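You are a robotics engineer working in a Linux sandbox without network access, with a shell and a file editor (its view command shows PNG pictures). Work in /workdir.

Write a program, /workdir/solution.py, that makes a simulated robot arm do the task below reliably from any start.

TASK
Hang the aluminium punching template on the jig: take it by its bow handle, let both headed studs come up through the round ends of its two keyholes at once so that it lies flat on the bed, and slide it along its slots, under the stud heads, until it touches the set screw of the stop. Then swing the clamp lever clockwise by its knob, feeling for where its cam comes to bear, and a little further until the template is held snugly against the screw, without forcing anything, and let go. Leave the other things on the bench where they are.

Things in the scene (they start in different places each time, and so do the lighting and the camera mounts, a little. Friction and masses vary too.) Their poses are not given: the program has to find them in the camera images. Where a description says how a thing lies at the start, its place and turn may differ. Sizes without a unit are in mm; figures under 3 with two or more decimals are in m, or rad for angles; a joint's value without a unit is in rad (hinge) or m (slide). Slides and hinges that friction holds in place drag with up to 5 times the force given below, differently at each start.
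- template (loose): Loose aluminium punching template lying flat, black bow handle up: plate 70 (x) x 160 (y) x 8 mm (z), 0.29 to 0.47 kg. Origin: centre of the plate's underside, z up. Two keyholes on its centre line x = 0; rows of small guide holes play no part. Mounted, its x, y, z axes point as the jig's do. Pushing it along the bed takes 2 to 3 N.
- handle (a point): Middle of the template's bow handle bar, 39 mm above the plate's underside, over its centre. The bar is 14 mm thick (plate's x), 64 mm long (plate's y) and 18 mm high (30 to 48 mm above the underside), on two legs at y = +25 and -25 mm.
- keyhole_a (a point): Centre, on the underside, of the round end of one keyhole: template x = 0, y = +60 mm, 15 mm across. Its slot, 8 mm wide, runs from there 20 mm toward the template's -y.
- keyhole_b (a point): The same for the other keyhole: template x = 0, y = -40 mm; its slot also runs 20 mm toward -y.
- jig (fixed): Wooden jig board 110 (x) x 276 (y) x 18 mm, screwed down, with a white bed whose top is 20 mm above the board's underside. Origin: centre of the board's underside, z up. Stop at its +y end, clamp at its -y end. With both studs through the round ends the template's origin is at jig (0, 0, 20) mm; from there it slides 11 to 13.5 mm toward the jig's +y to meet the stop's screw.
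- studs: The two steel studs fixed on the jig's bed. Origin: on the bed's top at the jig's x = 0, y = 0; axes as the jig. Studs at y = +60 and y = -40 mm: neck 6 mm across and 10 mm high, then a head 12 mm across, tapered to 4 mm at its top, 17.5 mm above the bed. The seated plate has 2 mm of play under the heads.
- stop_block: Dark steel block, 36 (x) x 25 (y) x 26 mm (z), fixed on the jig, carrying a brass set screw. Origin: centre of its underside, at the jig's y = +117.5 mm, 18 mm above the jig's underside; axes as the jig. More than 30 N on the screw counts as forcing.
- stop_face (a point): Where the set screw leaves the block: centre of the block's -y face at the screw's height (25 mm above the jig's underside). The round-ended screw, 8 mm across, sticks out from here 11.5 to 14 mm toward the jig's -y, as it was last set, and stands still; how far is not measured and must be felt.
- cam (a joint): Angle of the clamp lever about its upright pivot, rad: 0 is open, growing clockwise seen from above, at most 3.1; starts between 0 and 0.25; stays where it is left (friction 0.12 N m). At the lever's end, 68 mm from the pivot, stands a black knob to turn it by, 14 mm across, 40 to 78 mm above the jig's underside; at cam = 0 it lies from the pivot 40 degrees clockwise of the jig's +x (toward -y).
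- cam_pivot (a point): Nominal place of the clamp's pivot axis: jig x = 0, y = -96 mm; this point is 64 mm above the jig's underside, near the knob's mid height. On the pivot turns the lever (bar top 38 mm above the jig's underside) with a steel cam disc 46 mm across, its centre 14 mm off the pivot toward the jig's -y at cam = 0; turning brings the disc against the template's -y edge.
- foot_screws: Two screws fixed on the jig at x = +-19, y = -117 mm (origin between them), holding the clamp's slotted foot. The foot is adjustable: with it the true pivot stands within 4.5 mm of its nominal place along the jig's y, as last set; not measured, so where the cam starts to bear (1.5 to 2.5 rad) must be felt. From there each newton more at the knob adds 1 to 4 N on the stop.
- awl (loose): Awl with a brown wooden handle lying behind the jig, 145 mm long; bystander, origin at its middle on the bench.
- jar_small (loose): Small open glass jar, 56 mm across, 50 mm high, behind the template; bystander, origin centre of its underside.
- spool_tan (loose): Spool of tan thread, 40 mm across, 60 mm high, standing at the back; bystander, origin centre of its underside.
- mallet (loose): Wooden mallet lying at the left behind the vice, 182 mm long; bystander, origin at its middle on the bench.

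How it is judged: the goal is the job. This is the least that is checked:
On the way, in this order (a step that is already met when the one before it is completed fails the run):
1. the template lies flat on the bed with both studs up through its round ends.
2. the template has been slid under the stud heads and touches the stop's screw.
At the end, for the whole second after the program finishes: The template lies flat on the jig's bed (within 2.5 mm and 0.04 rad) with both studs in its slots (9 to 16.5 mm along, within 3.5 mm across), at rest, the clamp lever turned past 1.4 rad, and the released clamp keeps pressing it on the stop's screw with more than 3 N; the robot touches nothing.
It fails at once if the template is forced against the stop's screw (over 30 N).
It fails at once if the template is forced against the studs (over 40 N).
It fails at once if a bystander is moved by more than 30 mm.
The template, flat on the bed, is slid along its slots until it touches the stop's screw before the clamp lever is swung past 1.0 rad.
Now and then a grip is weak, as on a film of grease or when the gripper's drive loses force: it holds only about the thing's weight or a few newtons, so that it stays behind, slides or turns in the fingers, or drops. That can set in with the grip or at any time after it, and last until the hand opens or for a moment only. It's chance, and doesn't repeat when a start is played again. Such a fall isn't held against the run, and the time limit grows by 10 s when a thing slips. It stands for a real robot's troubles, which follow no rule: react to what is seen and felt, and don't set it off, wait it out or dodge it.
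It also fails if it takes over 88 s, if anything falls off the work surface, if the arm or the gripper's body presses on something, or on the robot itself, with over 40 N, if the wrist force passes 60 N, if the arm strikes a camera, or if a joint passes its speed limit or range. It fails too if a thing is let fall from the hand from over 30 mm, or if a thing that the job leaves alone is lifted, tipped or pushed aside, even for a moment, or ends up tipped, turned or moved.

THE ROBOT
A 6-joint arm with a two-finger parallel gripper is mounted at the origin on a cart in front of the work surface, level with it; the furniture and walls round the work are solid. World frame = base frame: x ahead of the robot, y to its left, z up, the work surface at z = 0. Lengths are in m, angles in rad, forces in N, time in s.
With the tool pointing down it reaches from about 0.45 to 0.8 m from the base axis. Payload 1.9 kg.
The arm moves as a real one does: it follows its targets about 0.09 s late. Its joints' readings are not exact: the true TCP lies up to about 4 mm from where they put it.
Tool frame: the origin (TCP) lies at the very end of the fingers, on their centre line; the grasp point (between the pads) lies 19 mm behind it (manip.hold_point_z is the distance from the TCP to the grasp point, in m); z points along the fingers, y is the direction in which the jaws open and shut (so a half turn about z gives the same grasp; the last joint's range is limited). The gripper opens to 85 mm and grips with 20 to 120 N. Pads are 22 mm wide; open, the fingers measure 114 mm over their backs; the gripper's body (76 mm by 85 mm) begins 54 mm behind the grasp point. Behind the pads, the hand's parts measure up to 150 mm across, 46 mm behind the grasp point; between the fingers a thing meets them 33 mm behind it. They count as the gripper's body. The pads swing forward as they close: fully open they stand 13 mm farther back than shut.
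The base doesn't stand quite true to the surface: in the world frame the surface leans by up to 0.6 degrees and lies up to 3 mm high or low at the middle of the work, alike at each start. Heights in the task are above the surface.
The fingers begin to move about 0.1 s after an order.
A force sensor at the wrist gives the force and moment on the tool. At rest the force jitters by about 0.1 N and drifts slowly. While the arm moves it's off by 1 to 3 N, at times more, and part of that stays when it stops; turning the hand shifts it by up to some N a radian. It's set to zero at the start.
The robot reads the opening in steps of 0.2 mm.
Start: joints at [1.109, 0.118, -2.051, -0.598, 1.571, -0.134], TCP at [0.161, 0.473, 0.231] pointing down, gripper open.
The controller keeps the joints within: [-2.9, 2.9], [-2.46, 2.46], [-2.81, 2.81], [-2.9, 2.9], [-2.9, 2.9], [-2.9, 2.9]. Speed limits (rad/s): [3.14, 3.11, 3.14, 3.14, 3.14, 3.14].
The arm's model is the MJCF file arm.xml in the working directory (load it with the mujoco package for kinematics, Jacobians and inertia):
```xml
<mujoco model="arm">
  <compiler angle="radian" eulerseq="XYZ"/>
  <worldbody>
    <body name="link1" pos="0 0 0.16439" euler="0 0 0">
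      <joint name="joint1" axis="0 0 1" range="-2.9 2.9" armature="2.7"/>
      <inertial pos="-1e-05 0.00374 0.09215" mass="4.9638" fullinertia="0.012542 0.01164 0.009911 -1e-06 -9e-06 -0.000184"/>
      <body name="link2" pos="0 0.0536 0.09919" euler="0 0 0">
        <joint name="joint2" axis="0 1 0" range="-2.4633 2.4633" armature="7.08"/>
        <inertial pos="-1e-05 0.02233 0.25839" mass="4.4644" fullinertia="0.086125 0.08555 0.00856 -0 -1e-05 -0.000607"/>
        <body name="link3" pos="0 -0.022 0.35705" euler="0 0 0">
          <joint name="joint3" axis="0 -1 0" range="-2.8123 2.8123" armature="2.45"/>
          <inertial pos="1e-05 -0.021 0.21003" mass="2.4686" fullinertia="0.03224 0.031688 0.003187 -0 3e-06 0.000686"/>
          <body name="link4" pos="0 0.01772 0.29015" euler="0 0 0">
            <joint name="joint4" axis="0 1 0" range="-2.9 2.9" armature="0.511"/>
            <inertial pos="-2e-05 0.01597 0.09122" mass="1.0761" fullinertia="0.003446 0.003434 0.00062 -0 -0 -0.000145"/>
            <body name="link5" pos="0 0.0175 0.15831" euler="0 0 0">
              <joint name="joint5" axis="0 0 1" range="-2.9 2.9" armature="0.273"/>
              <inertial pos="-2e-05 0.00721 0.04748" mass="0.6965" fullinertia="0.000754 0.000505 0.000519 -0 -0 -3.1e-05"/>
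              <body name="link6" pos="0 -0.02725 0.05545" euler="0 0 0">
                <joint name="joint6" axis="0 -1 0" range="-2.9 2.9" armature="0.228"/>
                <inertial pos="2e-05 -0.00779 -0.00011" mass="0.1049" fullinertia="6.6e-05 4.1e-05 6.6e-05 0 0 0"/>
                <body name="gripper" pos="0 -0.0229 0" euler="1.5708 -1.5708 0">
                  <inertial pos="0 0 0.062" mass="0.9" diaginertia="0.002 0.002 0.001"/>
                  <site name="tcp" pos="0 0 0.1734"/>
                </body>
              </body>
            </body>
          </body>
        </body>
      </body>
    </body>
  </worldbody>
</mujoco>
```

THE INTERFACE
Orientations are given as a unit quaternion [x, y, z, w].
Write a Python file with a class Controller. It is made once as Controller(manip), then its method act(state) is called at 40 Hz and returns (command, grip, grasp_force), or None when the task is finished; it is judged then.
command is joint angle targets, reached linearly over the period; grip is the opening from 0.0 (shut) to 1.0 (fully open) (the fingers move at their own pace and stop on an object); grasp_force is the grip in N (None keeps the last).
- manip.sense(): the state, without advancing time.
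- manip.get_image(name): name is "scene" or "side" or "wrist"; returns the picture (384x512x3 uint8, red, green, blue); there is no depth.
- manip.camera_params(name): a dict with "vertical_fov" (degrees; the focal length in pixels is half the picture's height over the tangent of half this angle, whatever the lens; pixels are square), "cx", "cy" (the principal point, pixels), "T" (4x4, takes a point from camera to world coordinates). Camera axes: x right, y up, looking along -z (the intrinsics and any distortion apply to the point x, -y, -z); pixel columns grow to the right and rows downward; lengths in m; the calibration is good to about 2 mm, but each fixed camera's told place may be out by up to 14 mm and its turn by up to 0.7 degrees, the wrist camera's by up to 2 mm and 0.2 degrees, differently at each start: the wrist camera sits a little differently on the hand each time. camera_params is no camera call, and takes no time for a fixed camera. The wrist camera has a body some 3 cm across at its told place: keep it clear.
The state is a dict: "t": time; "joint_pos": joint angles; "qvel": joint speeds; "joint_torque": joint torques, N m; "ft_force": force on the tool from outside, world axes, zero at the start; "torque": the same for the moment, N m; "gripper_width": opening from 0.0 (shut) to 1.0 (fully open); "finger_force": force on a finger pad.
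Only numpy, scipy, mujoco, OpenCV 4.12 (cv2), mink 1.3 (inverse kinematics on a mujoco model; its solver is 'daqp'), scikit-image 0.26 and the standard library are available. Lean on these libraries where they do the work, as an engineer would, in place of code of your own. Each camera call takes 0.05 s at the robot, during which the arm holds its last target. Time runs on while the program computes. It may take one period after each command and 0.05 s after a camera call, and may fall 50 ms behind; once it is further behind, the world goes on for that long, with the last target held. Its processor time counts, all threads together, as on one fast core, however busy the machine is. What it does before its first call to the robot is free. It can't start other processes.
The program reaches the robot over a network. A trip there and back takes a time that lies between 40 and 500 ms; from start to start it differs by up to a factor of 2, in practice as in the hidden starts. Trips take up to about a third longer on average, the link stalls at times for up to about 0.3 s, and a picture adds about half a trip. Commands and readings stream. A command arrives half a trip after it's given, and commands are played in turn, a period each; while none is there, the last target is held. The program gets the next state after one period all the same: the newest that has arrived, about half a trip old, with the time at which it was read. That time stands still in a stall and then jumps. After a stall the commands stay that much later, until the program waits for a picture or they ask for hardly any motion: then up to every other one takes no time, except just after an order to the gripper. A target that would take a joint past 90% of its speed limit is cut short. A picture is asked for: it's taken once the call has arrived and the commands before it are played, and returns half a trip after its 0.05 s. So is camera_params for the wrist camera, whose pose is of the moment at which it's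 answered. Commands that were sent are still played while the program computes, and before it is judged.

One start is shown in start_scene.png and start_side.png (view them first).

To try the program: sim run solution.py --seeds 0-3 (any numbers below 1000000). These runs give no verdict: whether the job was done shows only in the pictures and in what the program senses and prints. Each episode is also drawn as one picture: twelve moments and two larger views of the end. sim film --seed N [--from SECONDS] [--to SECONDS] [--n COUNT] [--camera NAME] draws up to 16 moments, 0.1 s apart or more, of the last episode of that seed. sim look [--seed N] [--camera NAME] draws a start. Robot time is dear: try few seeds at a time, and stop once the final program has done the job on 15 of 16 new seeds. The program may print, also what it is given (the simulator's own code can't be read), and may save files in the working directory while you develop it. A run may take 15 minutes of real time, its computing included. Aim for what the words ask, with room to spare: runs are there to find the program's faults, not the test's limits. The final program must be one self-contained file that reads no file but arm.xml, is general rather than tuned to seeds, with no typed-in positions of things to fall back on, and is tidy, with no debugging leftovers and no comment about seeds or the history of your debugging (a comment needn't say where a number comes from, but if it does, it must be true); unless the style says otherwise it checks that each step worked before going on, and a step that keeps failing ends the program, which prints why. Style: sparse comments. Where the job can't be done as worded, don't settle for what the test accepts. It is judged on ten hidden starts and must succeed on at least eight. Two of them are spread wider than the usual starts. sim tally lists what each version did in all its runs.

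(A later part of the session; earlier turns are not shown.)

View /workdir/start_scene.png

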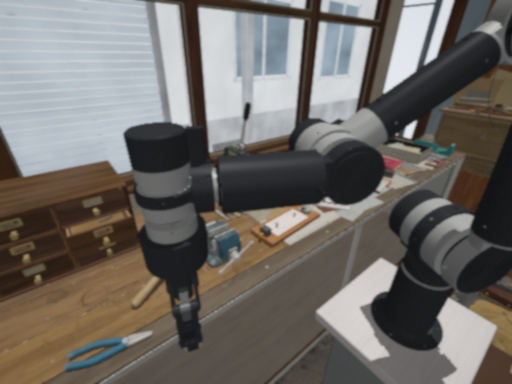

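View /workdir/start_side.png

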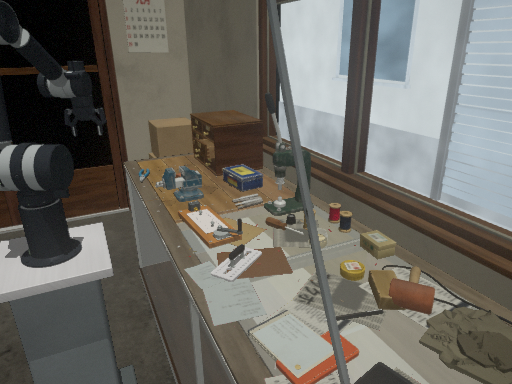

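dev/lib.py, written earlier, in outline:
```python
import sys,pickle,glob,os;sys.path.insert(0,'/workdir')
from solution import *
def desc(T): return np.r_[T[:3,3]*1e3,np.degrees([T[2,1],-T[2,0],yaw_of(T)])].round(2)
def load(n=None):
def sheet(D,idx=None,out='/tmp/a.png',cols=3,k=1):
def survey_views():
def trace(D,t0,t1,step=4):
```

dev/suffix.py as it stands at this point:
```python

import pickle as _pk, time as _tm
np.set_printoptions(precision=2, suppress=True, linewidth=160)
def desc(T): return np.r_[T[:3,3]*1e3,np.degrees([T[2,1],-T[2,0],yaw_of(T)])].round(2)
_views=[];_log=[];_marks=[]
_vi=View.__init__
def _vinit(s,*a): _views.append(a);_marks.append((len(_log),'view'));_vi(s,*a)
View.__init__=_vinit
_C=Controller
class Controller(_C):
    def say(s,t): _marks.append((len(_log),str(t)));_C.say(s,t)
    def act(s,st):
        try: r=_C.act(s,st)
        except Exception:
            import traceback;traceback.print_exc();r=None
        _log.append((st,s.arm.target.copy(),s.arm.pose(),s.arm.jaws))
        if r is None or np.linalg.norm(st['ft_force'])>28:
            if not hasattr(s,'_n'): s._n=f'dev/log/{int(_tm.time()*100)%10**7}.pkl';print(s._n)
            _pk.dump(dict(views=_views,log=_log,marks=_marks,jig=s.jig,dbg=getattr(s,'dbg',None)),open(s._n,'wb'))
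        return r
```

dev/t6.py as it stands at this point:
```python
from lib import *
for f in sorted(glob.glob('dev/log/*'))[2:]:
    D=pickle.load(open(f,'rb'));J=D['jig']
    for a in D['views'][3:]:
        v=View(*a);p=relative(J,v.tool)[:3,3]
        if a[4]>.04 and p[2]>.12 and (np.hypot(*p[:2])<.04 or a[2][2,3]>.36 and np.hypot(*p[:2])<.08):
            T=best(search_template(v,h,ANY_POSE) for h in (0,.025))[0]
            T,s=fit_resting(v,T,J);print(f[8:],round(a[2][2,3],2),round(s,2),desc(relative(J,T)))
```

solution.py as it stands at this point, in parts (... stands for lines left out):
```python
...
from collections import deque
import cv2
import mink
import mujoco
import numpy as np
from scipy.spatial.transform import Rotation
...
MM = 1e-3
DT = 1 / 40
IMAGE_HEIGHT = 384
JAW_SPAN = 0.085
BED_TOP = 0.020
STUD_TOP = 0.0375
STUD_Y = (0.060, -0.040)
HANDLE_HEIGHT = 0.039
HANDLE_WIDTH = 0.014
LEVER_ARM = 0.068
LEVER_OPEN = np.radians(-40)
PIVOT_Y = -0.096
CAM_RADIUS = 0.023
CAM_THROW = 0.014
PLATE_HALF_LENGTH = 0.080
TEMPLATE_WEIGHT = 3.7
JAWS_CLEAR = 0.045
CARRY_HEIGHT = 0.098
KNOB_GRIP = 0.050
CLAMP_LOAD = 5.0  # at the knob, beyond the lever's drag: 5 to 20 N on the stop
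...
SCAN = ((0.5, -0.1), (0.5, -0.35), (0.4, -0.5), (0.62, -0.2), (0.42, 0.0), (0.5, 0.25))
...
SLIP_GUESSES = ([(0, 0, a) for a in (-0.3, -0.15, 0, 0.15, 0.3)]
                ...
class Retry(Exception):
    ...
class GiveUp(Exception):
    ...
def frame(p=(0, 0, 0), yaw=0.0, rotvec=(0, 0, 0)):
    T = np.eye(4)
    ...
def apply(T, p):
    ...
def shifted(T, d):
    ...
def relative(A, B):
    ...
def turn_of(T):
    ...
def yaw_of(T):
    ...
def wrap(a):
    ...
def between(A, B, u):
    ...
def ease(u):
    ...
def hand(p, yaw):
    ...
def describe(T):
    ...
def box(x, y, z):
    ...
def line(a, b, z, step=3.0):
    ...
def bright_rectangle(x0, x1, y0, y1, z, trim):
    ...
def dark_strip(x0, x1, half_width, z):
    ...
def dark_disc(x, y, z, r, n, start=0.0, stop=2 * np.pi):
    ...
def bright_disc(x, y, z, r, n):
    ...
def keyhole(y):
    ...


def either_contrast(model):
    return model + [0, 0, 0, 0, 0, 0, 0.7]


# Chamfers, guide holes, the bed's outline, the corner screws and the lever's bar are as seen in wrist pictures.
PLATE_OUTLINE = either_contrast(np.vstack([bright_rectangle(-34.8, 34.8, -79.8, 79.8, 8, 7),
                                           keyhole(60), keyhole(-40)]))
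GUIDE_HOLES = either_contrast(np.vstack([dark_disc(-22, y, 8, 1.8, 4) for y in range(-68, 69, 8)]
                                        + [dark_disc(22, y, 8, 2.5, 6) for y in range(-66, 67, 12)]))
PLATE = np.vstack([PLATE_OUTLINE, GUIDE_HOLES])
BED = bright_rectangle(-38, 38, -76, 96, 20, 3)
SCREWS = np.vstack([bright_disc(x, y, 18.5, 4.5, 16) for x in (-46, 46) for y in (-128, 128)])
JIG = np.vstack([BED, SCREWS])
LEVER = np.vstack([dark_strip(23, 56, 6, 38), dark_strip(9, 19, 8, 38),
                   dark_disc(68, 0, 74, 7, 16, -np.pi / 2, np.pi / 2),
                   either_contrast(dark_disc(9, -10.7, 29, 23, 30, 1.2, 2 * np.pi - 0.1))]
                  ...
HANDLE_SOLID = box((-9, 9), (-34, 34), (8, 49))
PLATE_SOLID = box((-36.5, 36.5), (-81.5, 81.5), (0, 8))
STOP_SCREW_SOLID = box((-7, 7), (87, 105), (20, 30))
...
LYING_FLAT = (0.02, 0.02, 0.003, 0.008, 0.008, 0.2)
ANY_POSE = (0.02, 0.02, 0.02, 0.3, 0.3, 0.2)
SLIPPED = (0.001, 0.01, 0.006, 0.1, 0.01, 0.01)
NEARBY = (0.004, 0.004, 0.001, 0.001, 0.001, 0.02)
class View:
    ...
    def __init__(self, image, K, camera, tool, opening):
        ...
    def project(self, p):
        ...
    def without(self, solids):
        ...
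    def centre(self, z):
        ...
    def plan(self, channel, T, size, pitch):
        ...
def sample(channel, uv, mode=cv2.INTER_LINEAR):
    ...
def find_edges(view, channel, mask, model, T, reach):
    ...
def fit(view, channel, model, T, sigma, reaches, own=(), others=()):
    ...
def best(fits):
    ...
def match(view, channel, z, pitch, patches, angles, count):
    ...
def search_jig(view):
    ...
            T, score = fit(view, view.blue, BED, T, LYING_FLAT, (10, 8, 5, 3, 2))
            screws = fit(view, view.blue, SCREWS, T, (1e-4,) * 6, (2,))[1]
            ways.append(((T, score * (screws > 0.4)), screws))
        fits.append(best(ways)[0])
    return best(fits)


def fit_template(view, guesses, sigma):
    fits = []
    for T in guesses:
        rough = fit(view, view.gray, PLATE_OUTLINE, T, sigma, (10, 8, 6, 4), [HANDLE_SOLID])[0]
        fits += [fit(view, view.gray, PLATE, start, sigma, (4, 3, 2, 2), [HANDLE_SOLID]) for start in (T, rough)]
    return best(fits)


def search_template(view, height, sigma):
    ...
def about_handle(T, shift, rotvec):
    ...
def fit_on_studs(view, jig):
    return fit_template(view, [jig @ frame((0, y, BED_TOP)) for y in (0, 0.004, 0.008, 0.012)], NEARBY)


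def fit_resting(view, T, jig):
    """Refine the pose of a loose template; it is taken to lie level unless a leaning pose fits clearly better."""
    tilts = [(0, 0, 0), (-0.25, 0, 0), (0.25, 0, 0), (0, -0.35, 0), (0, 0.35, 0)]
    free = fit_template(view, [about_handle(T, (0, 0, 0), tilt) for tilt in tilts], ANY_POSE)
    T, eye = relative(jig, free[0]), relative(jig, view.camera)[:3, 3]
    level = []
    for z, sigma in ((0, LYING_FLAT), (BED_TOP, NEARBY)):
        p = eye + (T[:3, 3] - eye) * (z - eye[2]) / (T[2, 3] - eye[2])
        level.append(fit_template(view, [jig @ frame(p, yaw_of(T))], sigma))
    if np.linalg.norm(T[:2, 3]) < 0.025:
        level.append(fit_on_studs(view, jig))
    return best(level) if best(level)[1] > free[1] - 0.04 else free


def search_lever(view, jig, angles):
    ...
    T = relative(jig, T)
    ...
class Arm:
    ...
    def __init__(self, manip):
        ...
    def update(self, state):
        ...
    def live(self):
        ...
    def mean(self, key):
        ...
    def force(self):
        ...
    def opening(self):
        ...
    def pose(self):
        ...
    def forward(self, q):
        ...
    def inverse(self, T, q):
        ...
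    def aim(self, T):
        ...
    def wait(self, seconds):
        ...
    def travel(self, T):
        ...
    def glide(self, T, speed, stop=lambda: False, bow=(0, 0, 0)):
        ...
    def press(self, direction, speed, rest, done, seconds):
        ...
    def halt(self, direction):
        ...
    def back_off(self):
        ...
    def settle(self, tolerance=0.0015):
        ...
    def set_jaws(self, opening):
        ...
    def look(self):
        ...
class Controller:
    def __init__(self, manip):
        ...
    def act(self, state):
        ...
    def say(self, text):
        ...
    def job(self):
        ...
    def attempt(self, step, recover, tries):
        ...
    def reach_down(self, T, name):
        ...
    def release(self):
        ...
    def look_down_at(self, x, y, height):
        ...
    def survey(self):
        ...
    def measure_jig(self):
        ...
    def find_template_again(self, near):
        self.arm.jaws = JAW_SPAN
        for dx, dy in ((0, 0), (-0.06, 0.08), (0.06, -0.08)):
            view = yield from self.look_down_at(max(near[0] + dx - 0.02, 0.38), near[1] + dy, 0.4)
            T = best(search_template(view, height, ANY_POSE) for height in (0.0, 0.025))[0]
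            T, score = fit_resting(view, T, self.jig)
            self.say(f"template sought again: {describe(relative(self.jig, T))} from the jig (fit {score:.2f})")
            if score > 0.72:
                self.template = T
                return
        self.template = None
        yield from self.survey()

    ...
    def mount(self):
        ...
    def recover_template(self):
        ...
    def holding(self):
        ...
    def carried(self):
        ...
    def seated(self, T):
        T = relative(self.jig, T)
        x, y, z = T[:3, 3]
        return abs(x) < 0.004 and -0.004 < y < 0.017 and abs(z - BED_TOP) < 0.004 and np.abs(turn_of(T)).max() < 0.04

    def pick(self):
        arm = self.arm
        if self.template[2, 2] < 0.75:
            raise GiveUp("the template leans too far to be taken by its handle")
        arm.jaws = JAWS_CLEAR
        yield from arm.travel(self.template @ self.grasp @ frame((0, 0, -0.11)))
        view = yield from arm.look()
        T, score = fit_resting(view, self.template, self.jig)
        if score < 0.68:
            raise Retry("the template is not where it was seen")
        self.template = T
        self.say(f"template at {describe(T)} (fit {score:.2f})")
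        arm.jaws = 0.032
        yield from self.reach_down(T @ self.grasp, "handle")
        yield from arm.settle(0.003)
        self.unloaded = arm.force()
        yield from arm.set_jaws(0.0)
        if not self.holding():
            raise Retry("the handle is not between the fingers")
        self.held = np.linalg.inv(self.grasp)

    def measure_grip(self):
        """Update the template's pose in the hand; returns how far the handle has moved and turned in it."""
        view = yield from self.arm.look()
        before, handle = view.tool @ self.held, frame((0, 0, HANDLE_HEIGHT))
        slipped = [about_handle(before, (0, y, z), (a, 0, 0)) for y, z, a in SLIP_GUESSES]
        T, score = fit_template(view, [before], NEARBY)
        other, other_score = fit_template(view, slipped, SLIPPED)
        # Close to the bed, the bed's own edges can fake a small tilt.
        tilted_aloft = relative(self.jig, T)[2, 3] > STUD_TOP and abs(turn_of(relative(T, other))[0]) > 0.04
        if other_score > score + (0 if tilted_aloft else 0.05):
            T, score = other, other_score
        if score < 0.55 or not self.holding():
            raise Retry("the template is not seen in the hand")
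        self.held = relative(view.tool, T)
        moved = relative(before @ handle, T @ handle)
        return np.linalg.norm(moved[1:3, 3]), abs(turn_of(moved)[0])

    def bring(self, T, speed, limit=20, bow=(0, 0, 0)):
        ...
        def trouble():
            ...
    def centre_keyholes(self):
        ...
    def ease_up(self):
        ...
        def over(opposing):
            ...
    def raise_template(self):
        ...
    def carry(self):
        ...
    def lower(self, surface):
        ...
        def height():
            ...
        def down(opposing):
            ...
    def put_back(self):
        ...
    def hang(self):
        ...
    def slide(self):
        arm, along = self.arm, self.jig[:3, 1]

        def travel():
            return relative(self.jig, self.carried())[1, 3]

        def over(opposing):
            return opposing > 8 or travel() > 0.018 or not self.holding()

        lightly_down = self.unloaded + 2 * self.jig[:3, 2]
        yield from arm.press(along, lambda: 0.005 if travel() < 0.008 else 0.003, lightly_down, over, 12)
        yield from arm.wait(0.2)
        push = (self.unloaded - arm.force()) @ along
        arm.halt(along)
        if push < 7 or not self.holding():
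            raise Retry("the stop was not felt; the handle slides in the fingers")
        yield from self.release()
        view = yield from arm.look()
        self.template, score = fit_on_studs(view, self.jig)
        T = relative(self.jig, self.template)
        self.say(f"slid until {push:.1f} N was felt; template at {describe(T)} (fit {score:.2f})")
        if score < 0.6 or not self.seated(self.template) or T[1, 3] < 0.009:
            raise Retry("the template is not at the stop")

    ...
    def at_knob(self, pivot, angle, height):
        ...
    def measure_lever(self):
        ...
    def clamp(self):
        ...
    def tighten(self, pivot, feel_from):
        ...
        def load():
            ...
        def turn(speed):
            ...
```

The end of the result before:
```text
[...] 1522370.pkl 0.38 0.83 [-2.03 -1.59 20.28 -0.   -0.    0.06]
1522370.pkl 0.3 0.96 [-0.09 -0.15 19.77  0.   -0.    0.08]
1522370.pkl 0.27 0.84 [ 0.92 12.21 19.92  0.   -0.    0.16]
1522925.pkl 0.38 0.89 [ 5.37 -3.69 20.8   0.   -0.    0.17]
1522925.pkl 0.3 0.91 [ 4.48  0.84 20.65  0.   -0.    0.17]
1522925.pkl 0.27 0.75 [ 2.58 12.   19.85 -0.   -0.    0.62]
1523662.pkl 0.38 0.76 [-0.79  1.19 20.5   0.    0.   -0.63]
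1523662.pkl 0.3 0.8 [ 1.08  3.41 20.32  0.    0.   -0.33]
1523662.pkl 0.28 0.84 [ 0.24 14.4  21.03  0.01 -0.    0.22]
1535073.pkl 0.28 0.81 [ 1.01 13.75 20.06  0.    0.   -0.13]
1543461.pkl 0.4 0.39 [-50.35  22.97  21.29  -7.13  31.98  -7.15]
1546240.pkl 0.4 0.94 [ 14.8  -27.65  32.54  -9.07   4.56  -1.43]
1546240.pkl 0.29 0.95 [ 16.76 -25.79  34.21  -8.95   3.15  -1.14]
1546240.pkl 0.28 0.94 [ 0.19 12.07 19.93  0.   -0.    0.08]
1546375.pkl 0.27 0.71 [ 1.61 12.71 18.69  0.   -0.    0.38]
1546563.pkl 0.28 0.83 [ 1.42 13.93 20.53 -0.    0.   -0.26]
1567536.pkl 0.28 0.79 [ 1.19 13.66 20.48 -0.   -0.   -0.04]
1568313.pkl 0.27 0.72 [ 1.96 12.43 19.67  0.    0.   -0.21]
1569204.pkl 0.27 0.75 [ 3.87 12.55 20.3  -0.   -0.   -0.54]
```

```bash
cd /workdir; sed -i 's/if score > 0.72:/if score > 0.66:/; s/if score < 0.68:/if score < 0.6:/; s/if score < 0.6 or not self.seated/if score < 0.55 or not self.seated/' solution.py; sim run solution.py --seeds 200-207 | grep -v drawn
```

```text
seed 200: ran (54.38 s, 1.23 s of it while the program computed)
  peaks (forces smoothed over 0.04 s; joint_speed as a share of its limit): {'wrist_N': 16.21, 'joint_speed': 0.58}
  printed:
      4.5 s  jig at (442.3, 27.2, 1.1) mm, turn -0.122, lean 0.002 (fit 1.00)
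      6.4 s  template at (588.2, -276.7, 1.0) mm, turn -0.955, lean 0.003 (fit 0.97)
     20.4 s  the template did not go down over the studs
     31.1 s  template on the studs at (0.1, -0.3, 17.0) mm, turn -0.005, lean 0.015
     37.3 s  slid until 8.8 N was felt; template at (-0.3, 12.2, 19.0) mm, turn -0.005, lean 0.000 (fit 0.81)
     38.8 s  lever at 0.01 rad, pivot at -96.7 mm (fit 0.88)
     51.1 s  cam bears: 5.4 N at the knob over a drag of 8.4 N, at 2.19 rad
     53.0 s  lever at 2.15 rad, pivot at -97.0 mm (fit 0.91)
     53.0 s  done
seed 201: ran (46.63 s, 1.49 s of it while the program computed)
  peaks (forces smoothed over 0.04 s; joint_speed as a share of its limit): {'wrist_N': 11.51, 'joint_speed': 0.57}
  printed:
      7.2 s  jig at (505.2, 31.6, 1.2) mm, turn 0.038, lean 0.005 (fit 1.00)
      9.4 s  template at (414.6, -450.8, -0.4) mm, turn -1.415, lean 0.007 (fit 0.96)
     24.3 s  template on the studs at (0.7, 0.2, 19.0) mm, turn -0.005, lean 0.002
     30.3 s  slid until 8.6 N was felt; template at (-0.1, 10.4, 19.1) mm, turn -0.005, lean 0.000 (fit 0.76)
     31.8 s  lever at 0.22 rad, pivot at -95.5 mm (fit 0.78)
     43.1 s  cam bears: 5.9 N at the knob over a drag of 2.5 N, at 1.98 rad
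     45.3 s  lever at 1.92 rad, pivot at -95.4 mm (fit 0.91)
     45.3 s  done
seed 202: ran (43.29 s, 1.01 s of it while the program computed)
  peaks (forces smoothed over 0.04 s; joint_speed as a share of its limit): {'wrist_N': 15.5, 'joint_speed': 0.65}
  printed:
      4.7 s  jig at (490.4, -6.4, 1.2) mm, turn 0.080, lean 0.003 (fit 1.00)
      6.6 s  template at (465.7, -285.1, 0.2) mm, turn -0.598, lean 0.006 (fit 0.98)
     20.0 s  template on the studs at (0.7, -0.0, 18.6) mm, turn -0.001, lean 0.001
     26.2 s  slid until 8.9 N was felt; template at (1.3, 11.1, 20.1) mm, turn -0.002, lean 0.000 (fit 0.84)
     27.8 s  lever at 0.06 rad, pivot at -96.9 mm (fit 0.87)
     39.9 s  cam bears: 5.2 N at the knob over a drag of 7.4 N, at 2.13 rad
     42.0 s  lever at 2.07 rad, pivot at -97.3 mm (fit 0.89)
     42.0 s  done
seed 203: ran (43.84 s, 1.03 s of it while the program computed)
  peaks (forces smoothed over 0.04 s; joint_speed as a share of its limit): {'wrist_N': 11.37, 'joint_speed': 0.62}
  printed:
      4.7 s  jig at (511.6, -27.4, -0.0) mm, turn -0.104, lean 0.003 (fit 1.00)
      6.5 s  template at (525.6, -295.8, -0.8) mm, turn -1.206, lean 0.003 (fit 0.95)
     20.2 s  template on the studs at (0.5, -0.0, 20.0) mm, turn -0.001, lean 0.002
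     26.8 s  slid until 9.1 N was felt; template at (-0.8, 11.3, 19.5) mm, turn -0.003, lean 0.000 (fit 0.85)
     28.3 s  lever at 0.18 rad, pivot at -98.3 mm (fit 0.81)
     40.3 s  cam bears: 5.1 N at the knob over a drag of 4.9 N, at 2.23 rad
     42.5 s  lever at 2.18 rad, pivot at -98.3 mm (fit 0.86)
     42.5 s  done
seed 204: ran (41.55 s, 0.98 s of it while the program computed)
  peaks (forces smoothed over 0.04 s; joint_speed as a share of its limit): {'wrist_N': 9.86, 'joint_speed': 0.65}
  printed:
      4.6 s  jig at (426.4, -92.3, 0.9) mm, turn -0.104, lean 0.003 (fit 1.00)
      6.5 s  template at (494.8, -350.6, 0.9) mm, turn -1.210, lean 0.005 (fit 0.98)
     20.0 s  template on the studs at (0.5, 0.1, 19.8) mm, turn 0.000, lean 0.001
     26.2 s  slid until 9.0 N was felt; template at (-0.2, 11.5, 19.5) mm, turn -0.005, lean 0.000 (fit 0.82)
     27.6 s  lever at 0.24 rad, pivot at -96.0 mm (fit 0.82)
     38.3 s  cam bears: 4.8 N at the knob over a drag of 2.4 N, at 2.07 rad
     40.2 s  lever at 2.01 rad, pivot at -96.4 mm (fit 0.87)
     40.2 s  done
seed 205: ran (65.33 s, 2.31 s of it while the program computed)
  peaks (forces smoothed over 0.04 s; joint_speed as a share of its limit): {'wrist_N': 31.38, 'joint_speed': 0.65}
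  printed:
      5.1 s  jig at (439.1, -97.0, 1.9) mm, turn -0.122, lean 0.002 (fit 1.00)
      6.9 s  template at (430.3, -376.4, 0.8) mm, turn -1.231, lean 0.005 (fit 0.96)
     20.2 s  template on the studs at (0.6, 0.0, 20.0) mm, turn 0.002, lean 0.001
     27.0 s  the stop was not felt; the handle slides in the fingers
     30.1 s  template sought again: (2.5, 8.2, 20.7) mm, turn -0.001, lean 0.000 from the jig (fit 0.78)
     32.6 s  template at (441.6, -85.5, 22.5) mm, turn -0.126, lean 0.002 (fit 0.71)
     38.3 s  the stop was not felt; the handle slides in the fingers
     41.5 s  template sought again: (2.4, 8.3, 20.8) mm, turn -0.004, lean 0.000 from the jig (fit 0.77)
     44.0 s  template at (441.6, -85.6, 22.5) mm, turn -0.130, lean 0.002 (fit 0.70)
     50.4 s  slid until 8.9 N was felt; template at (0.9, 11.5, 20.3) mm, turn -0.014, lean 0.000 (fit 0.70)
     51.9 s  lever at 0.10 rad, pivot at -91.7 mm (fit 0.83)
     61.9 s  cam bears: 5.3 N at the knob over a drag of 3.7 N, at 1.69 rad
     64.0 s  lever at 1.68 rad, pivot at -92.1 mm (fit 0.90)
     64.0 s  done
seed 206: ran (44.12 s, 1.43 s of it while the program computed)
  peaks (forces smoothed over 0.04 s; joint_speed as a share of its limit): {'wrist_N': 9.13, 'joint_speed': 0.56}
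  printed:
      6.9 s  jig at (456.3, -107.2, 0.6) mm, turn -0.065, lean 0.003 (fit 0.99)
      8.7 s  template at (453.0, -393.0, -0.3) mm, turn -0.797, lean 0.005 (fit 0.96)
     22.5 s  template on the studs at (0.4, 0.3, 20.6) mm, turn 0.000, lean 0.003
     29.1 s  slid until 9.0 N was felt; template at (1.1, 11.3, 19.7) mm, turn 0.004, lean 0.000 (fit 0.83)
     30.8 s  lever at 0.16 rad, pivot at -93.2 mm (fit 0.82)
     40.6 s  cam bears: 4.9 N at the knob over a drag of 3.0 N, at 1.78 rad
     42.8 s  lever at 1.75 rad, pivot at -92.8 mm (fit 0.84)
     42.8 s  done
seed 207: ran (42.54 s, 1.45 s of it while the program computed)
  peaks (forces smoothed over 0.04 s; joint_speed as a share of its limit): {'wrist_N': 9.57, 'joint_speed': 0.57}
  printed:
      6.8 s  jig at (478.2, -84.0, 1.9) mm, turn 0.032, lean 0.003 (fit 1.00)
      8.6 s  template at (407.3, -329.5, 0.3) mm, turn -1.548, lean 0.005 (fit 0.98)
     22.3 s  template on the studs at (1.0, -0.1, 19.0) mm, turn 0.007, lean 0.001
     28.1 s  slid until 8.6 N was felt; template at (0.1, 10.9, 19.1) mm, turn 0.002, lean 0.000 (fit 0.74)
     29.6 s  lever at 0.17 rad, pivot at -95.8 mm (fit 0.82)
     39.2 s  cam bears: 4.7 N at the knob over a drag of 3.8 N, at 1.94 rad
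     41.2 s  lever at 1.92 rad, pivot at -95.1 mm (fit 0.84)
     41.2 s  done
8 run
```

```bash
cd /workdir; cat > dev/go.sh <<'E'
sed 's|^        if other_score > score + (0|        print("   held",round(score,2),round(other_score,2),desc(self.grasp@relative(view.tool,T)),desc(self.grasp@relative(view.tool,other)),desc(relative(self.jig,T)),self.arm.force())\n&|' solution.py | cat - dev/suffix.py $2 > dev/run.py; sim run dev/run.py --seeds $1 | grep -v drawn
E
sed -i 's/jig=s.jig,/jig=getattr(s,"j0",s.jig),/; s/^        _log.append/        if s.hung and not hasattr(s,"j0"): s.j0=s.jig\n        _log.append/' dev/suffix.py
cat > dev/inj2.py <<'E'

_C2=Controller
class Controller(_C2):
    n=None
    def act(s,st):
        r=_C2.act(s,st)
        if r is None: return r
        if s.n is None and s.held is not None and s.hung and relative(s.jig,s.arm.target@s.held)[1,3]>.011: s.n=9999;print('INJECT')
        if s.n and s.held is None: s.n=0
        return (r[0],15.5/85,r[2]) if s.n else r
E
sh dev/go.sh 200; sh dev/go.sh 205 dev/inj2.py
```

```text
seed 200: ran (43.46 s, 1.1 s of it while the program computed)
  peaks (forces smoothed over 0.04 s; joint_speed as a share of its limit): {'wrist_N': 15.28, 'joint_speed': 0.59}
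  printed:
      4.5 s  jig at (442.3, 27.2, 1.1) mm, turn -0.122, lean 0.002 (fit 1.00)
      6.4 s  template at (588.2, -276.6, 1.0) mm, turn -0.955, lean 0.003 (fit 0.97)
       held 0.98 0.98 [ 0.4   0.79 -0.58 -0.   -0.    0.11] [ 0.39  0.83 -0.97  0.43 -0.13  0.09] [ 182.79 -283.65   97.3     0.03   -0.03  -47.62] [ 0.07 -0.35 -3.45]
       held 0.94 0.95 [-0.13  0.61 -0.5   0.   -0.    0.11] [-0.08  0.69 -1.08  0.79 -0.14  0.16] [ 0.15 -0.08 55.98  0.03 -0.05  0.  ] [-0.32 -0.24 -3.3 ]
       held 0.79 0.88 [-0.21  0.74 -0.33  0.   -0.   -0.44] [-0.28  0.21 -1.16 -1.11  0.1  -0.22] [ 0.16  0.13 17.94  0.   -0.07 -0.55] [0.67 1.39 6.31]
     20.4 s  template on the studs at (0.1, -0.4, 17.1) mm, turn -0.006, lean 0.019
     26.1 s  slid until 8.7 N was felt; template at (-0.4, 12.0, 18.9) mm, turn -0.007, lean 0.000 (fit 0.79)
     27.7 s  lever at 0.01 rad, pivot at -96.6 mm (fit 0.87)
     40.2 s  cam bears: 5.2 N at the knob over a drag of 8.6 N, at 2.19 rad
     42.1 s  lever at 2.15 rad, pivot at -97.0 mm (fit 0.92)
     42.1 s  done
    dev/log/1590787.pkl
1 run
seed 205: ran (54.08 s, 1.69 s of it while the program computed)
  peaks (forces smoothed over 0.04 s; joint_speed as a share of its limit): {'wrist_N': 9.95, 'joint_speed': 0.67}
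  printed:
      5.1 s  jig at (439.1, -97.0, 1.9) mm, turn -0.122, lean 0.002 (fit 1.00)
      6.9 s  template at (430.3, -376.4, 0.7) mm, turn -1.230, lean 0.005 (fit 0.96)
       held 0.88 0.94 [-0.24  1.1  -0.63 -0.    0.    0.04] [-0.17  1.09 -0.19 -0.4   0.11 -0.02] [  25.81 -277.78   97.13    0.2     0.08  -63.51] [-0.   -0.27 -3.85]
       held 0.87 0.87 [-0.13  1.41  0.67 -0.4   0.11 -0.1 ] [-0.13  1.41  0.83 -0.38  0.08 -0.09] [ 0.27  0.33 56.69 -0.01 -0.05 -0.07] [-0.01  0.06 -3.48]
       held 0.8 0.81 [ 0.06  1.23  1.25 -0.4   0.11 -0.01] [-0.    1.35  1.27  0.1  -0.01 -0.03] [ 0.6  -0.33 20.06 -0.03 -0.09  0.09] [-0.85  0.1   7.06]
     20.1 s  template on the studs at (0.6, -0.3, 20.1) mm, turn 0.002, lean 0.002
    INJECT
     25.6 s  the stop was not felt; the handle slides in the fingers
     30.4 s  template sought again: (1.6, 9.0, 32.2) mm, turn 0.003, lean 0.170 from the jig (fit 0.73)
     32.9 s  template at (440.3, -86.8, 22.3) mm, turn -0.124, lean 0.002 (fit 0.67)
     39.0 s  slid until 8.9 N was felt; template at (0.5, 10.8, 18.8) mm, turn -0.006, lean 0.000 (fit 0.71)
     40.6 s  lever at 0.10 rad, pivot at -91.7 mm (fit 0.84)
     50.7 s  cam bears: 5.0 N at the knob over a drag of 3.8 N, at 1.68 rad
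     52.7 s  lever at 1.67 rad, pivot at -92.1 mm (fit 0.89)
     52.7 s  done
    dev/log/1595706.pkl
1 run
```

```bash
cd /workdir; sim film --seed 205 --from 25 --to 36 --n 4 --camera wrist >/dev/null; dev/py "
D=load(1595706);E=load(1590787);J=D['jig']
o=[]
for d,i in ((D,6),(D,7),(D,8),(E,5)):
    a=d['views'][i];v=View(*a);J=d['jig'];T,s=fit_on_studs(v,J);print(s,desc(relative(J,T)))
    c=v.project(apply(T,(0,.03 if d is E else 0,0))).astype(int);x0=int(np.clip(c[0]-130,0,252));y0=int(np.clip(c[1]-130,0,124))
    im=cv2.resize(a[0][y0:y0+260,x0:x0+260],None,fx=2.8,fy=2.8,interpolation=cv2.INTER_CUBIC)
    for p in apply(T,PLATE[::2,:3]): cv2.circle(im,tuple(((v.project(p)-[x0,y0]+.5)*2.8-.5).round().astype(int).tolist()),1,(255,0,0),-1)
    o.append(im)
cv2.imwrite('/tmp/a.png',np.vstack([np.hstack(o[:2]),np.hstack(o[2:])])[...,::-1]);trace(E,17.5,24.6,10)"
```

View /tmp/a.png

```text
0.6321535453994143 [ 1.64  8.01 20.46 -0.   -0.   -0.07]
0.6726986758114474 [-0.06 10.21 20.41  0.   -0.   -0.13]
0.7057939150382372 [ 0.53 10.77 18.83  0.   -0.   -0.32]
0.8904256188649345 [ 0.63  0.54 20.26  0.   -0.    0.09]
17.74 [-0.28 -0.61 41.65] [-0.26 -0.48 42.02] F [-0.11  0.06 -3.14] M [-0.   -0.01 -0.  ] w 12.7 80
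17.99 [-0.28 -0.61 41.15] [-0.24 -0.48 41.54] F [-0.05 -0.05 -3.66] M [ 0.01  0.02 -0.  ] w 12.7 80
18.24 [-0.28 -0.61 40.65] [-0.49 -0.48 40.92] F [-0.08 -0.3  -3.47] M [-0.    0.   -0.01] w 12.7 80
18.49 [-0.28 -0.61 40.15] [-0.48 -0.48 40.43] F [-0.06 -0.55 -3.47] M [ 0.    0.   -0.01] w 12.7 80
18.74 [-0.28 -0.61 39.65] [-0.48 -0.48 39.93] F [-0.25 -0.21 -3.57] M [-0. -0. -0.] w 12.7 80
18.99 [-0.28 -0.61 39.15] [-0.49 -0.48 39.42] F [ 0.23 -0.65 -3.33] M [-0.01 -0.01 -0.02] w 12.7 80
19.24 [-0.28 -0.61 38.65] [-0.47 -0.49 38.94] F [-0.27 -0.12 -2.97] M [-0.01 -0.    0.  ] w 12.7 80
19.49 [-0.28 -0.61 38.2 ] [-0.29 -0.47 38.68] F [-0.75 -0.09 -0.05] M [-0.11  0.03 -0.03] w 12.7 80
19.74 [-0.28 -0.61 38.62] [-0.1  -0.47 38.57] F [-1.67 -0.2   4.42] M [-0.12  0.08 -0.02] w 12.7 81
19.99 [-0.28 -0.61 38.62] [-0.06 -0.58 38.57] F [-0.4   1.32  3.58] M [ 0.13 -0.12  0.03] w 12.7 81
20.51 [-0.28 -0.36 38.64] [-0.06 -0.62 38.56] F [0.51 1.44 6.4 ] M [ 0.17 -0.29  0.  ] w 12.7 81
20.76 [-0.28  0.89 38.74] [-0.07 -0.61 38.56] F [0.57 1.45 6.78] M [ 0.17 -0.31 -0.01] w 12.7 81
21.01 [-0.28  2.14 38.92] [-0.05 -0.62 38.55] F [-0.71  0.46 11.03] M [ 0.01 -0.04  0.1 ] w 12.7 82
21.26 [-0.28  3.39 39.15] [-0.04 -0.6  38.56] F [ 0.14 -1.51  8.23] M [-0.34 -0.25  0.04] w 12.7 82
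21.51 [-0.28  4.53 39.3 ] [-0.16  0.29 38.57] F [ 0.03 -1.68  7.28] M [-0.45 -0.32 -0.02] w 12.7 82
21.76 [-0.28  5.67 39.41] [-0.28  1.4  38.58] F [ 0.1  -1.75  6.2 ] M [-0.42 -0.31 -0.03] w 12.7 81
22.01 [-0.27  6.79 39.49] [-0.38  2.56 38.59] F [-0.1  -1.84  5.65] M [-0.41 -0.29 -0.05] w 12.7 81
22.26 [-0.27  7.93 39.55] [-0.44  3.67 38.6 ] F [-0.08 -1.6   5.47] M [-0.4  -0.28 -0.03] w 12.7 81
22.51 [-0.27  9.07 39.61] [-0.47  4.83 38.63] F [-0.02 -1.66  5.15] M [-0.4  -0.29 -0.04] w 12.7 81
22.76 [-0.27 10.22 39.65] [-0.52  5.96 38.62] F [ 0.07 -1.62  4.79] M [-0.39 -0.27 -0.05] w 12.7 81
23.01 [-0.27 11.35 39.69] [-0.54  7.11 38.63] F [-0.22 -1.77  4.95] M [-0.38 -0.29 -0.05] w 12.7 81
23.26 [-0.27 12.26 39.71] [-0.67  8.91 38.67] F [ 0.01 -0.99  2.59] M [-0.33 -0.24 -0.03] w 12.7 81
23.51 [-0.27 13.   39.68] [-1.07 11.85 38.86] F [-0.17 -1.71 -2.19] M [-0.39 -0.08 -0.03] w 12.7 80
23.76 [-0.27 13.53 39.56] [-0.85 12.2  39.09] F [-1.11 -7.06 -2.05] M [-1.33  0.2   0.07] w 12.7 80
24.01 [-0.27 13.86 39.47] [-0.78 12.27 39.14] F [-1.52 -8.59 -1.27] M [-1.6   0.26  0.1 ] w 12.7 80
24.26 [-0.27 12.3  39.47] [-0.75 12.31 39.16] F [-1.85 -9.16 -0.93] M [-1.73  0.31  0.13] w 12.7 80
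24.51 [-0.27 12.3  39.47] [-0.75 12.7  39.18] F [-0.23 -0.48 -0.16] M [ 0.    0.01 -0.02] w 29.6 0
```

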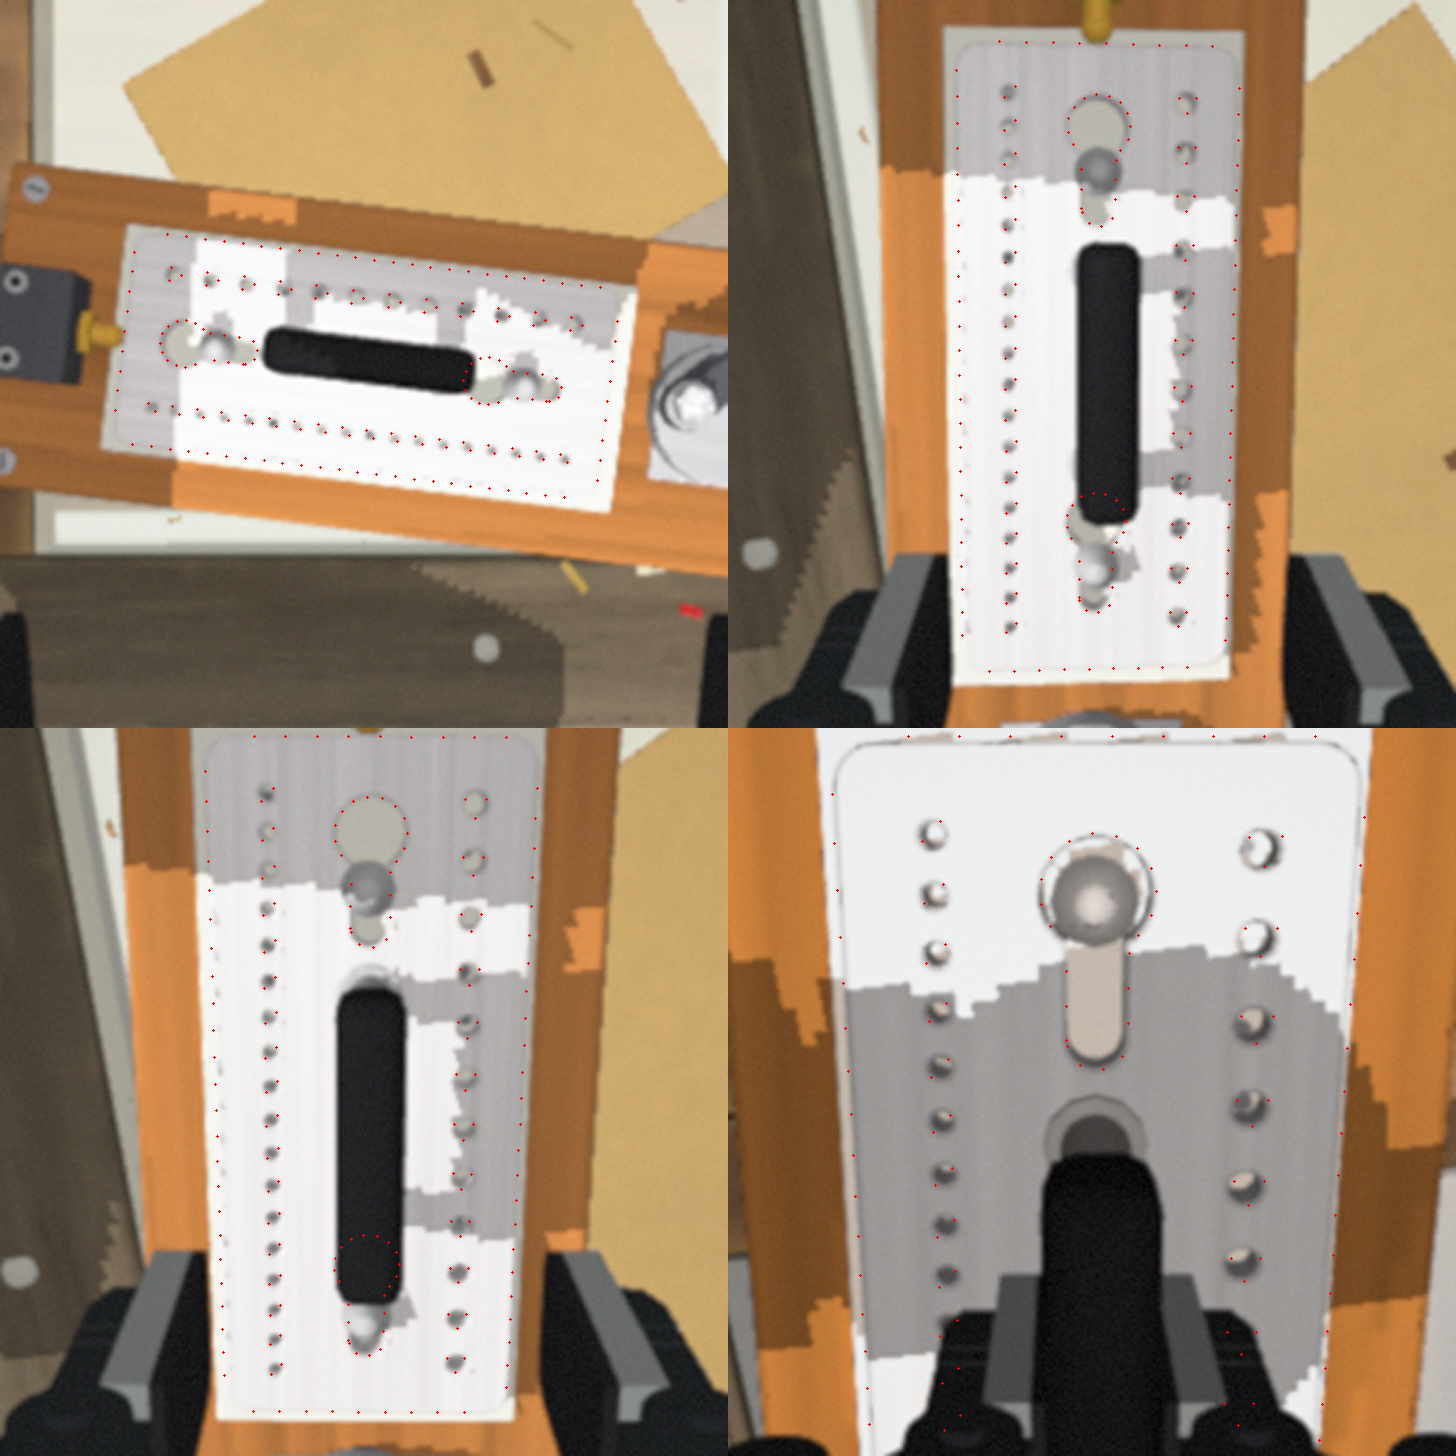

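```bash
cd /workdir; python - <<'E'
s=open('solution.py').read()
def r(a,b):
    global s
    assert a in s,a
    s=s.replace(a,b)
a=s.index("PLATE_OUTLINE = ");b=s.index("BED = ")
s=s[:a]+'''RIM = either_contrast(bright_rectangle(-34.8, 34.8, -79.8, 79.8, 8, 7))
KEYHOLES = either_contrast(np.vstack([keyhole(60), keyhole(-40)]))
GUIDE_HOLES = either_contrast(np.vstack([dark_disc(-22, y, 8, 1.8, 4) for y in range(-68, 69, 8)]
                                        + [dark_disc(22, y, 8, 2.5, 6) for y in range(-66, 67, 12)]))
'''+s[b:]
r('''def fit_template(view, guesses, sigma):
    fits = []
''','''def fit_template(view, guesses, sigma, on_bed=False):
    """On the white bed the plate's rim hardly shows and would be mistaken for the bed's, so it is left out."""
    outline = KEYHOLES if on_bed else np.vstack([RIM, KEYHOLES])
    whole, fits = np.vstack([outline, GUIDE_HOLES]), []
''')
r("view.gray, PLATE_OUTLINE, T","view.gray, outline, T");r("view.gray, PLATE, start","view.gray, whole, start")
r("0.008, 0.012)], NEARBY)","0.008, 0.012)], NEARBY, True)")
r('''        level.append(fit_template(view, [jig @ frame(p, yaw_of(T))], sigma))
    if np.linalg.norm(T[:2, 3]) < 0.025:
''','''        level.append(fit_template(view, [jig @ frame(p, yaw_of(T))], sigma, z > 0 and over_bed))
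    if over_bed:
''')
r("    level = []\n","    over_bed, level = np.linalg.norm(T[:2, 3]) < 0.025, []\n")
r('''        T, score = fit_template(view, [before], NEARBY)
        other, other_score = fit_template(view, slipped, SLIPPED)
        # Close to the bed, the bed's own edges can fake a small tilt.
        tilted_aloft = relative(self.jig, T)[2, 3] > STUD_TOP and abs(turn_of(relative(T, other))[0]) > 0.04
''','''        on_bed = np.linalg.norm(relative(self.jig, before)[:3, 3] - (0, 0, BED_TOP)) < 0.015
        T, score = fit_template(view, [before], NEARBY, on_bed)
        other, other_score = fit_template(view, slipped, SLIPPED, on_bed)
        tilted_aloft = not on_bed and abs(turn_of(relative(T, other))[0]) > 0.04
''')
r('''        return abs(x) < 0.004 and -0.004 < y < 0.017 and abs(z - BED_TOP) < 0.004 and np.abs(turn_of(T)).max() < 0.04
''','''        flat = -0.007 < z - BED_TOP < 0.004 and np.abs(turn_of(T)).max() < 0.04
        return flat and abs(x) < 0.004 and -0.004 < y < 0.017
''')
r('''        yield from arm.set_jaws(0.0)
''','''        for opening in np.linspace(0.026, 0.008, 26):
            arm.jaws = opening
            yield
        yield from arm.set_jaws(0.0)
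''')
open('solution.py','w').write(s)
E
sed -i 's/round(s,2),desc(relative(J,T)))/round(s,2),desc(relative(J,T)),round(fit_on_studs(v,J)[1],2),desc(relative(J,fit_on_studs(v,J)[0]))[:3])/' dev/t6.py; python dev/t6.py | tail -26; cat > dev/t7.py <<'E'
from lib import *
for f in sorted(glob.glob('dev/log/*')):
    D=pickle.load(open(f,'rb'));J=D['jig']
    for a in D['views'][3:]:
        v=View(*a);b=v.tool@np.linalg.inv(G)
        if a[4]<.016 and np.linalg.norm(relative(J,b)[:3,3]-(0,0,.02))<.015:
            T,s=fit_template(v,[b],NEARBY,True);O,o=fit_template(v,[about_handle(b,(0,y,z),(a,0,0)) for y,z,a in SLIP_GUESSES],SLIPPED,True)
            print(f[8:],round(s,2),round(o,2),desc(G@relative(v.tool,T)),desc(G@relative(v.tool,O)),relative(J,T)[2,3].round(4))
E
python dev/t7.py
```

```text
1499227.pkl 0.28 0.83 [ 2.33 13.17 19.7   0.    0.   -0.13] 0.83 [ 2.33 13.17 19.7 ]
1501160.pkl 0.38 0.99 [122.52 -12.8    0.49  -0.04   0.02   6.12] 0.33 [ 2.28  5.7  20.01]
1501160.pkl 0.27 0.92 [ 0.95 13.22 19.86  0.   -0.   -0.01] 0.92 [ 0.95 13.22 19.86]
1522370.pkl 0.38 0.94 [-2.09 -1.6  20.16 -0.   -0.    0.04] 0.94 [-2.08 -1.6  20.15]
1522370.pkl 0.3 0.97 [-0.23 -0.13 19.67  0.   -0.    0.05] 0.97 [-0.24 -0.13 19.66]
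1522370.pkl 0.27 0.95 [ 0.99 12.19 19.61  0.   -0.    0.08] 0.95 [ 0.99 12.19 19.61]
1522925.pkl 0.38 0.92 [ 5.44 -3.6  20.42  0.    0.    0.06] 0.92 [ 5.44 -3.6  20.42]
1522925.pkl 0.3 0.9 [ 4.27  0.61 19.93 -0.   -0.    0.45] 0.9 [ 4.27  0.06 19.21]
1522925.pkl 0.27 0.91 [ 2.5  11.61 19.3   0.   -0.    0.62] 0.91 [ 2.5  11.61 19.3 ]
1523662.pkl 0.38 0.89 [ 0.3   0.9  20.58  0.    0.   -0.22] 0.89 [ 0.37  0.93 20.58]
1523662.pkl 0.3 0.85 [ 1.23  3.32 20.27  0.    0.   -0.44] 0.85 [ 1.23  3.32 20.27]
1523662.pkl 0.28 0.83 [ 0.46 14.01 20.1   0.   -0.   -0.02] 0.83 [ 0.46 14.01 20.1 ]
1535073.pkl 0.28 0.83 [ 0.98 13.69 20.06  0.    0.   -0.15] 0.82 [ 0.92 13.61 19.93]
1543461.pkl 0.4 0.39 [-50.35  22.97  21.29  -7.13  31.98  -7.15] 0.34 [ 0.51  4.76 20.01]
1546240.pkl 0.4 0.94 [ 14.8  -27.65  32.54  -9.07   4.56  -1.43] 0.44 [-1.08  6.76 20.03]
1546240.pkl 0.29 0.95 [ 16.76 -25.79  34.21  -8.95   3.15  -1.14] 0.41 [ 0.77 -2.5  20.03]
1546240.pkl 0.28 0.95 [ 0.13 12.05 19.63  0.   -0.    0.07] 0.95 [ 0.13 12.05 19.63]
1546375.pkl 0.27 0.91 [ 2.01 13.18 19.86  0.   -0.    0.02] 0.91 [ 2.01 13.18 19.86]
1546563.pkl 0.28 0.83 [ 1.14 13.56 19.86  0.   -0.   -0.11] 0.83 [ 1.14 13.56 19.86]
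1567536.pkl 0.28 0.88 [ 1.14 13.61 20.19  0.   -0.   -0.14] 0.88 [ 1.12 13.59 20.13]
1568313.pkl 0.27 0.92 [ 1.89 12.36 19.65  0.   -0.   -0.08] 0.92 [ 1.89 12.37 19.68]
1569204.pkl 0.27 0.88 [ 3.61 12.64 20.33  0.   -0.   -0.11] 0.88 [ 3.61 12.64 20.32]
1590787.pkl 0.27 0.89 [-0.29 12.4  19.57  0.    0.   -0.35] 0.89 [-0.29 12.4  19.57]
1595706.pkl 0.4 0.92 [ 1.4   8.11 20.54  0.   -0.   -0.  ] 0.92 [ 1.4   8.11 20.54]
1595706.pkl 0.31 0.92 [-0.54 10.28 20.1   0.   -0.    0.  ] 0.91 [-0.55 10.28 20.09]
1595706.pkl 0.28 0.9 [ 0.11 11.26 19.6   0.   -0.    0.01] 0.89 [ 0.12 11.28 19.66]
1439912.pkl 0.84 0.88 [-0.46  0.45 -0.38 -0.   -0.   -0.27] [-0.3   0.17 -0.52 -0.98 -0.06 -0.15] 0.0183
1439912.pkl 0.88 0.9 [-0.57  0.76  0.22 -0.    0.   -0.51] [-0.51  0.93  1.45 -0.57 -0.02 -0.38] 0.0189
1468608.pkl 0.96 0.97 [ 1.28  1.1   0.08  0.   -0.   -0.07] [ 1.22  1.15  0.11  0.21  0.02 -0.12] 0.0189
1468617.pkl 0.91 0.91 [ 1.4   0.92 -0.06 -0.    0.   -0.41] [ 1.31  1.36 -0.73  2.29  0.06 -0.28] 0.0188
1468717.pkl 0.91 0.92 [ 0.93  0.82 -0.55 -0.   -0.    0.08] [ 0.91  0.58 -0.59 -0.91  0.02 -0.01] 0.0189
1469116.pkl 0.84 0.81 [1.43 1.21 0.51 0.   0.   0.29] [0.99 1.75 0.38 3.12 0.02 0.09] 0.0187
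1476418.pkl 0.96 0.96 [ 0.33  0.71 -0.6  -0.    0.   -0.05] [ 0.34  0.6  -1.05 -0.14  0.01 -0.05] 0.0188
1476430.pkl 0.91 0.94 [ 0.51  1.48  0.15  0.   -0.    0.02] [ 0.44  1.66  0.05  0.84 -0.04 -0.01] 0.0189
1476793.pkl 0.96 0.97 [ 1.54  0.45  0.31  0.   -0.   -0.04] [ 1.47  0.49  0.65 -0.02  0.04 -0.11] 0.0189
1477236.pkl 0.9 0.96 [ 1.72  0.12 -1.26 -0.    0.   -0.08] [ 1.72 -0.05 -2.78  0.24  0.04 -0.19] 0.0204
1480185.pkl 0.9 0.88 [-0.4   0.29 -0.15 -0.    0.   -0.31] [-0.17 -0.78 -2.02 -1.44 -0.08 -0.1 ] 0.0196
1480294.pkl 0.98 0.98 [ 1.77  1.08 -0.5  -0.   -0.    0.02] [ 1.69  1.08 -0.94  0.21  0.04 -0.09] 0.0192
1481183.pkl 0.93 0.93 [ 2.12  0.76 -0.13  0.   -0.   -0.02] [ 1.99  1.02 -1.26  1.89  0.04 -0.13] 0.0195
1484081.pkl 0.86 0.87 [ 0.69  0.06 -0.18 -0.   -0.   -0.1 ] [ 0.67  0.31 -1.89  2.2   0.02 -0.09] 0.019
1498305.pkl 0.98 0.98 [ 0.97  0.41 -0.03 -0.   -0.   -0.04] [ 0.92  0.35  0.19 -0.41  0.01 -0.09] 0.0208
1499227.pkl 0.89 0.92 [ 0.65 -0.19 -0.46 -0.    0.   -0.03] [ 0.77 -0.32 -1.65 -0.21  0.03 -0.03] 0.0207
1501160.pkl 0.92 0.93 [ 1.   -0.16 -0.07 -0.   -0.    0.08] [ 0.88 -0.21  0.63 -0.7   0.03 -0.02] 0.0187
1522370.pkl 0.98 0.98 [ 1.22  0.13 -0.59 -0.   -0.   -0.08] [ 1.18  0.14 -1.25  0.47  0.01 -0.13] 0.0195
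1522925.pkl 0.91 0.87 [ 1.38  0.21 -0.43 -0.    0.   -0.28] [ 1.02 -0.96 -1.18 -3.4   0.02  0.03] 0.0206
1523662.pkl 0.86 0.89 [ 1.12  0.86  0.09  0.    0.   -0.  ] [ 0.93  0.92  0.39  0.37  0.04 -0.12] 0.0191
1535073.pkl 0.86 0.89 [ 1.06  0.38  0.21  0.   -0.    0.12] [0.92 0.43 0.47 0.18 0.05 0.01] 0.0197
1546240.pkl 1.0 1.0 [ 1.18  0.6  -0.68 -0.    0.   -0.09] [ 1.13  0.65 -1.51  0.81  0.04 -0.15] 0.0194
1546375.pkl 0.9 0.92 [ 0.94  0.47 -0.29 -0.   -0.    0.06] [ 0.91  0.57 -1.1   0.96  0.02  0.03] 0.0189
1546563.pkl 0.83 0.87 [ 1.23  0.27  0.29  0.   -0.    0.54] [ 1.03  1.12 -0.18  3.69  0.02  0.03] 0.0188
1567536.pkl 0.83 0.9 [ 1.1   1.27 -1.24 -0.    0.   -0.17] [ 1.16  0.8  -4.24  0.26  0.09 -0.28] 0.0217
1568313.pkl 0.95 0.98 [ 1.42  0.81 -0.35 -0.    0.    0.11] [ 1.33  0.8  -0.84  0.34  0.09 -0.01] 0.0189
1568313.pkl 0.91 0.95 [ 1.44  0.77 -0.27 -0.   -0.    0.09] [ 1.37  0.76 -0.92  0.46  0.05 -0.03] 0.0191
1569204.pkl 0.95 0.93 [ 2.61  0.2   0.27  0.   -0.    0.07] [ 2.28  0.2   1.29 -0.6   0.08 -0.18] 0.0193
1590787.pkl 0.93 0.93 [ 0.54  0.96  0.07 -0.   -0.    0.08] [ 0.47  0.92  0.27 -0.27 -0.03  0.02] 0.0183
1595706.pkl 0.96 0.96 [-0.23  1.29  0.64  0.   -0.   -0.07] [-0.22  1.5   0.97  0.58 -0.02 -0.01] 0.0195
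```

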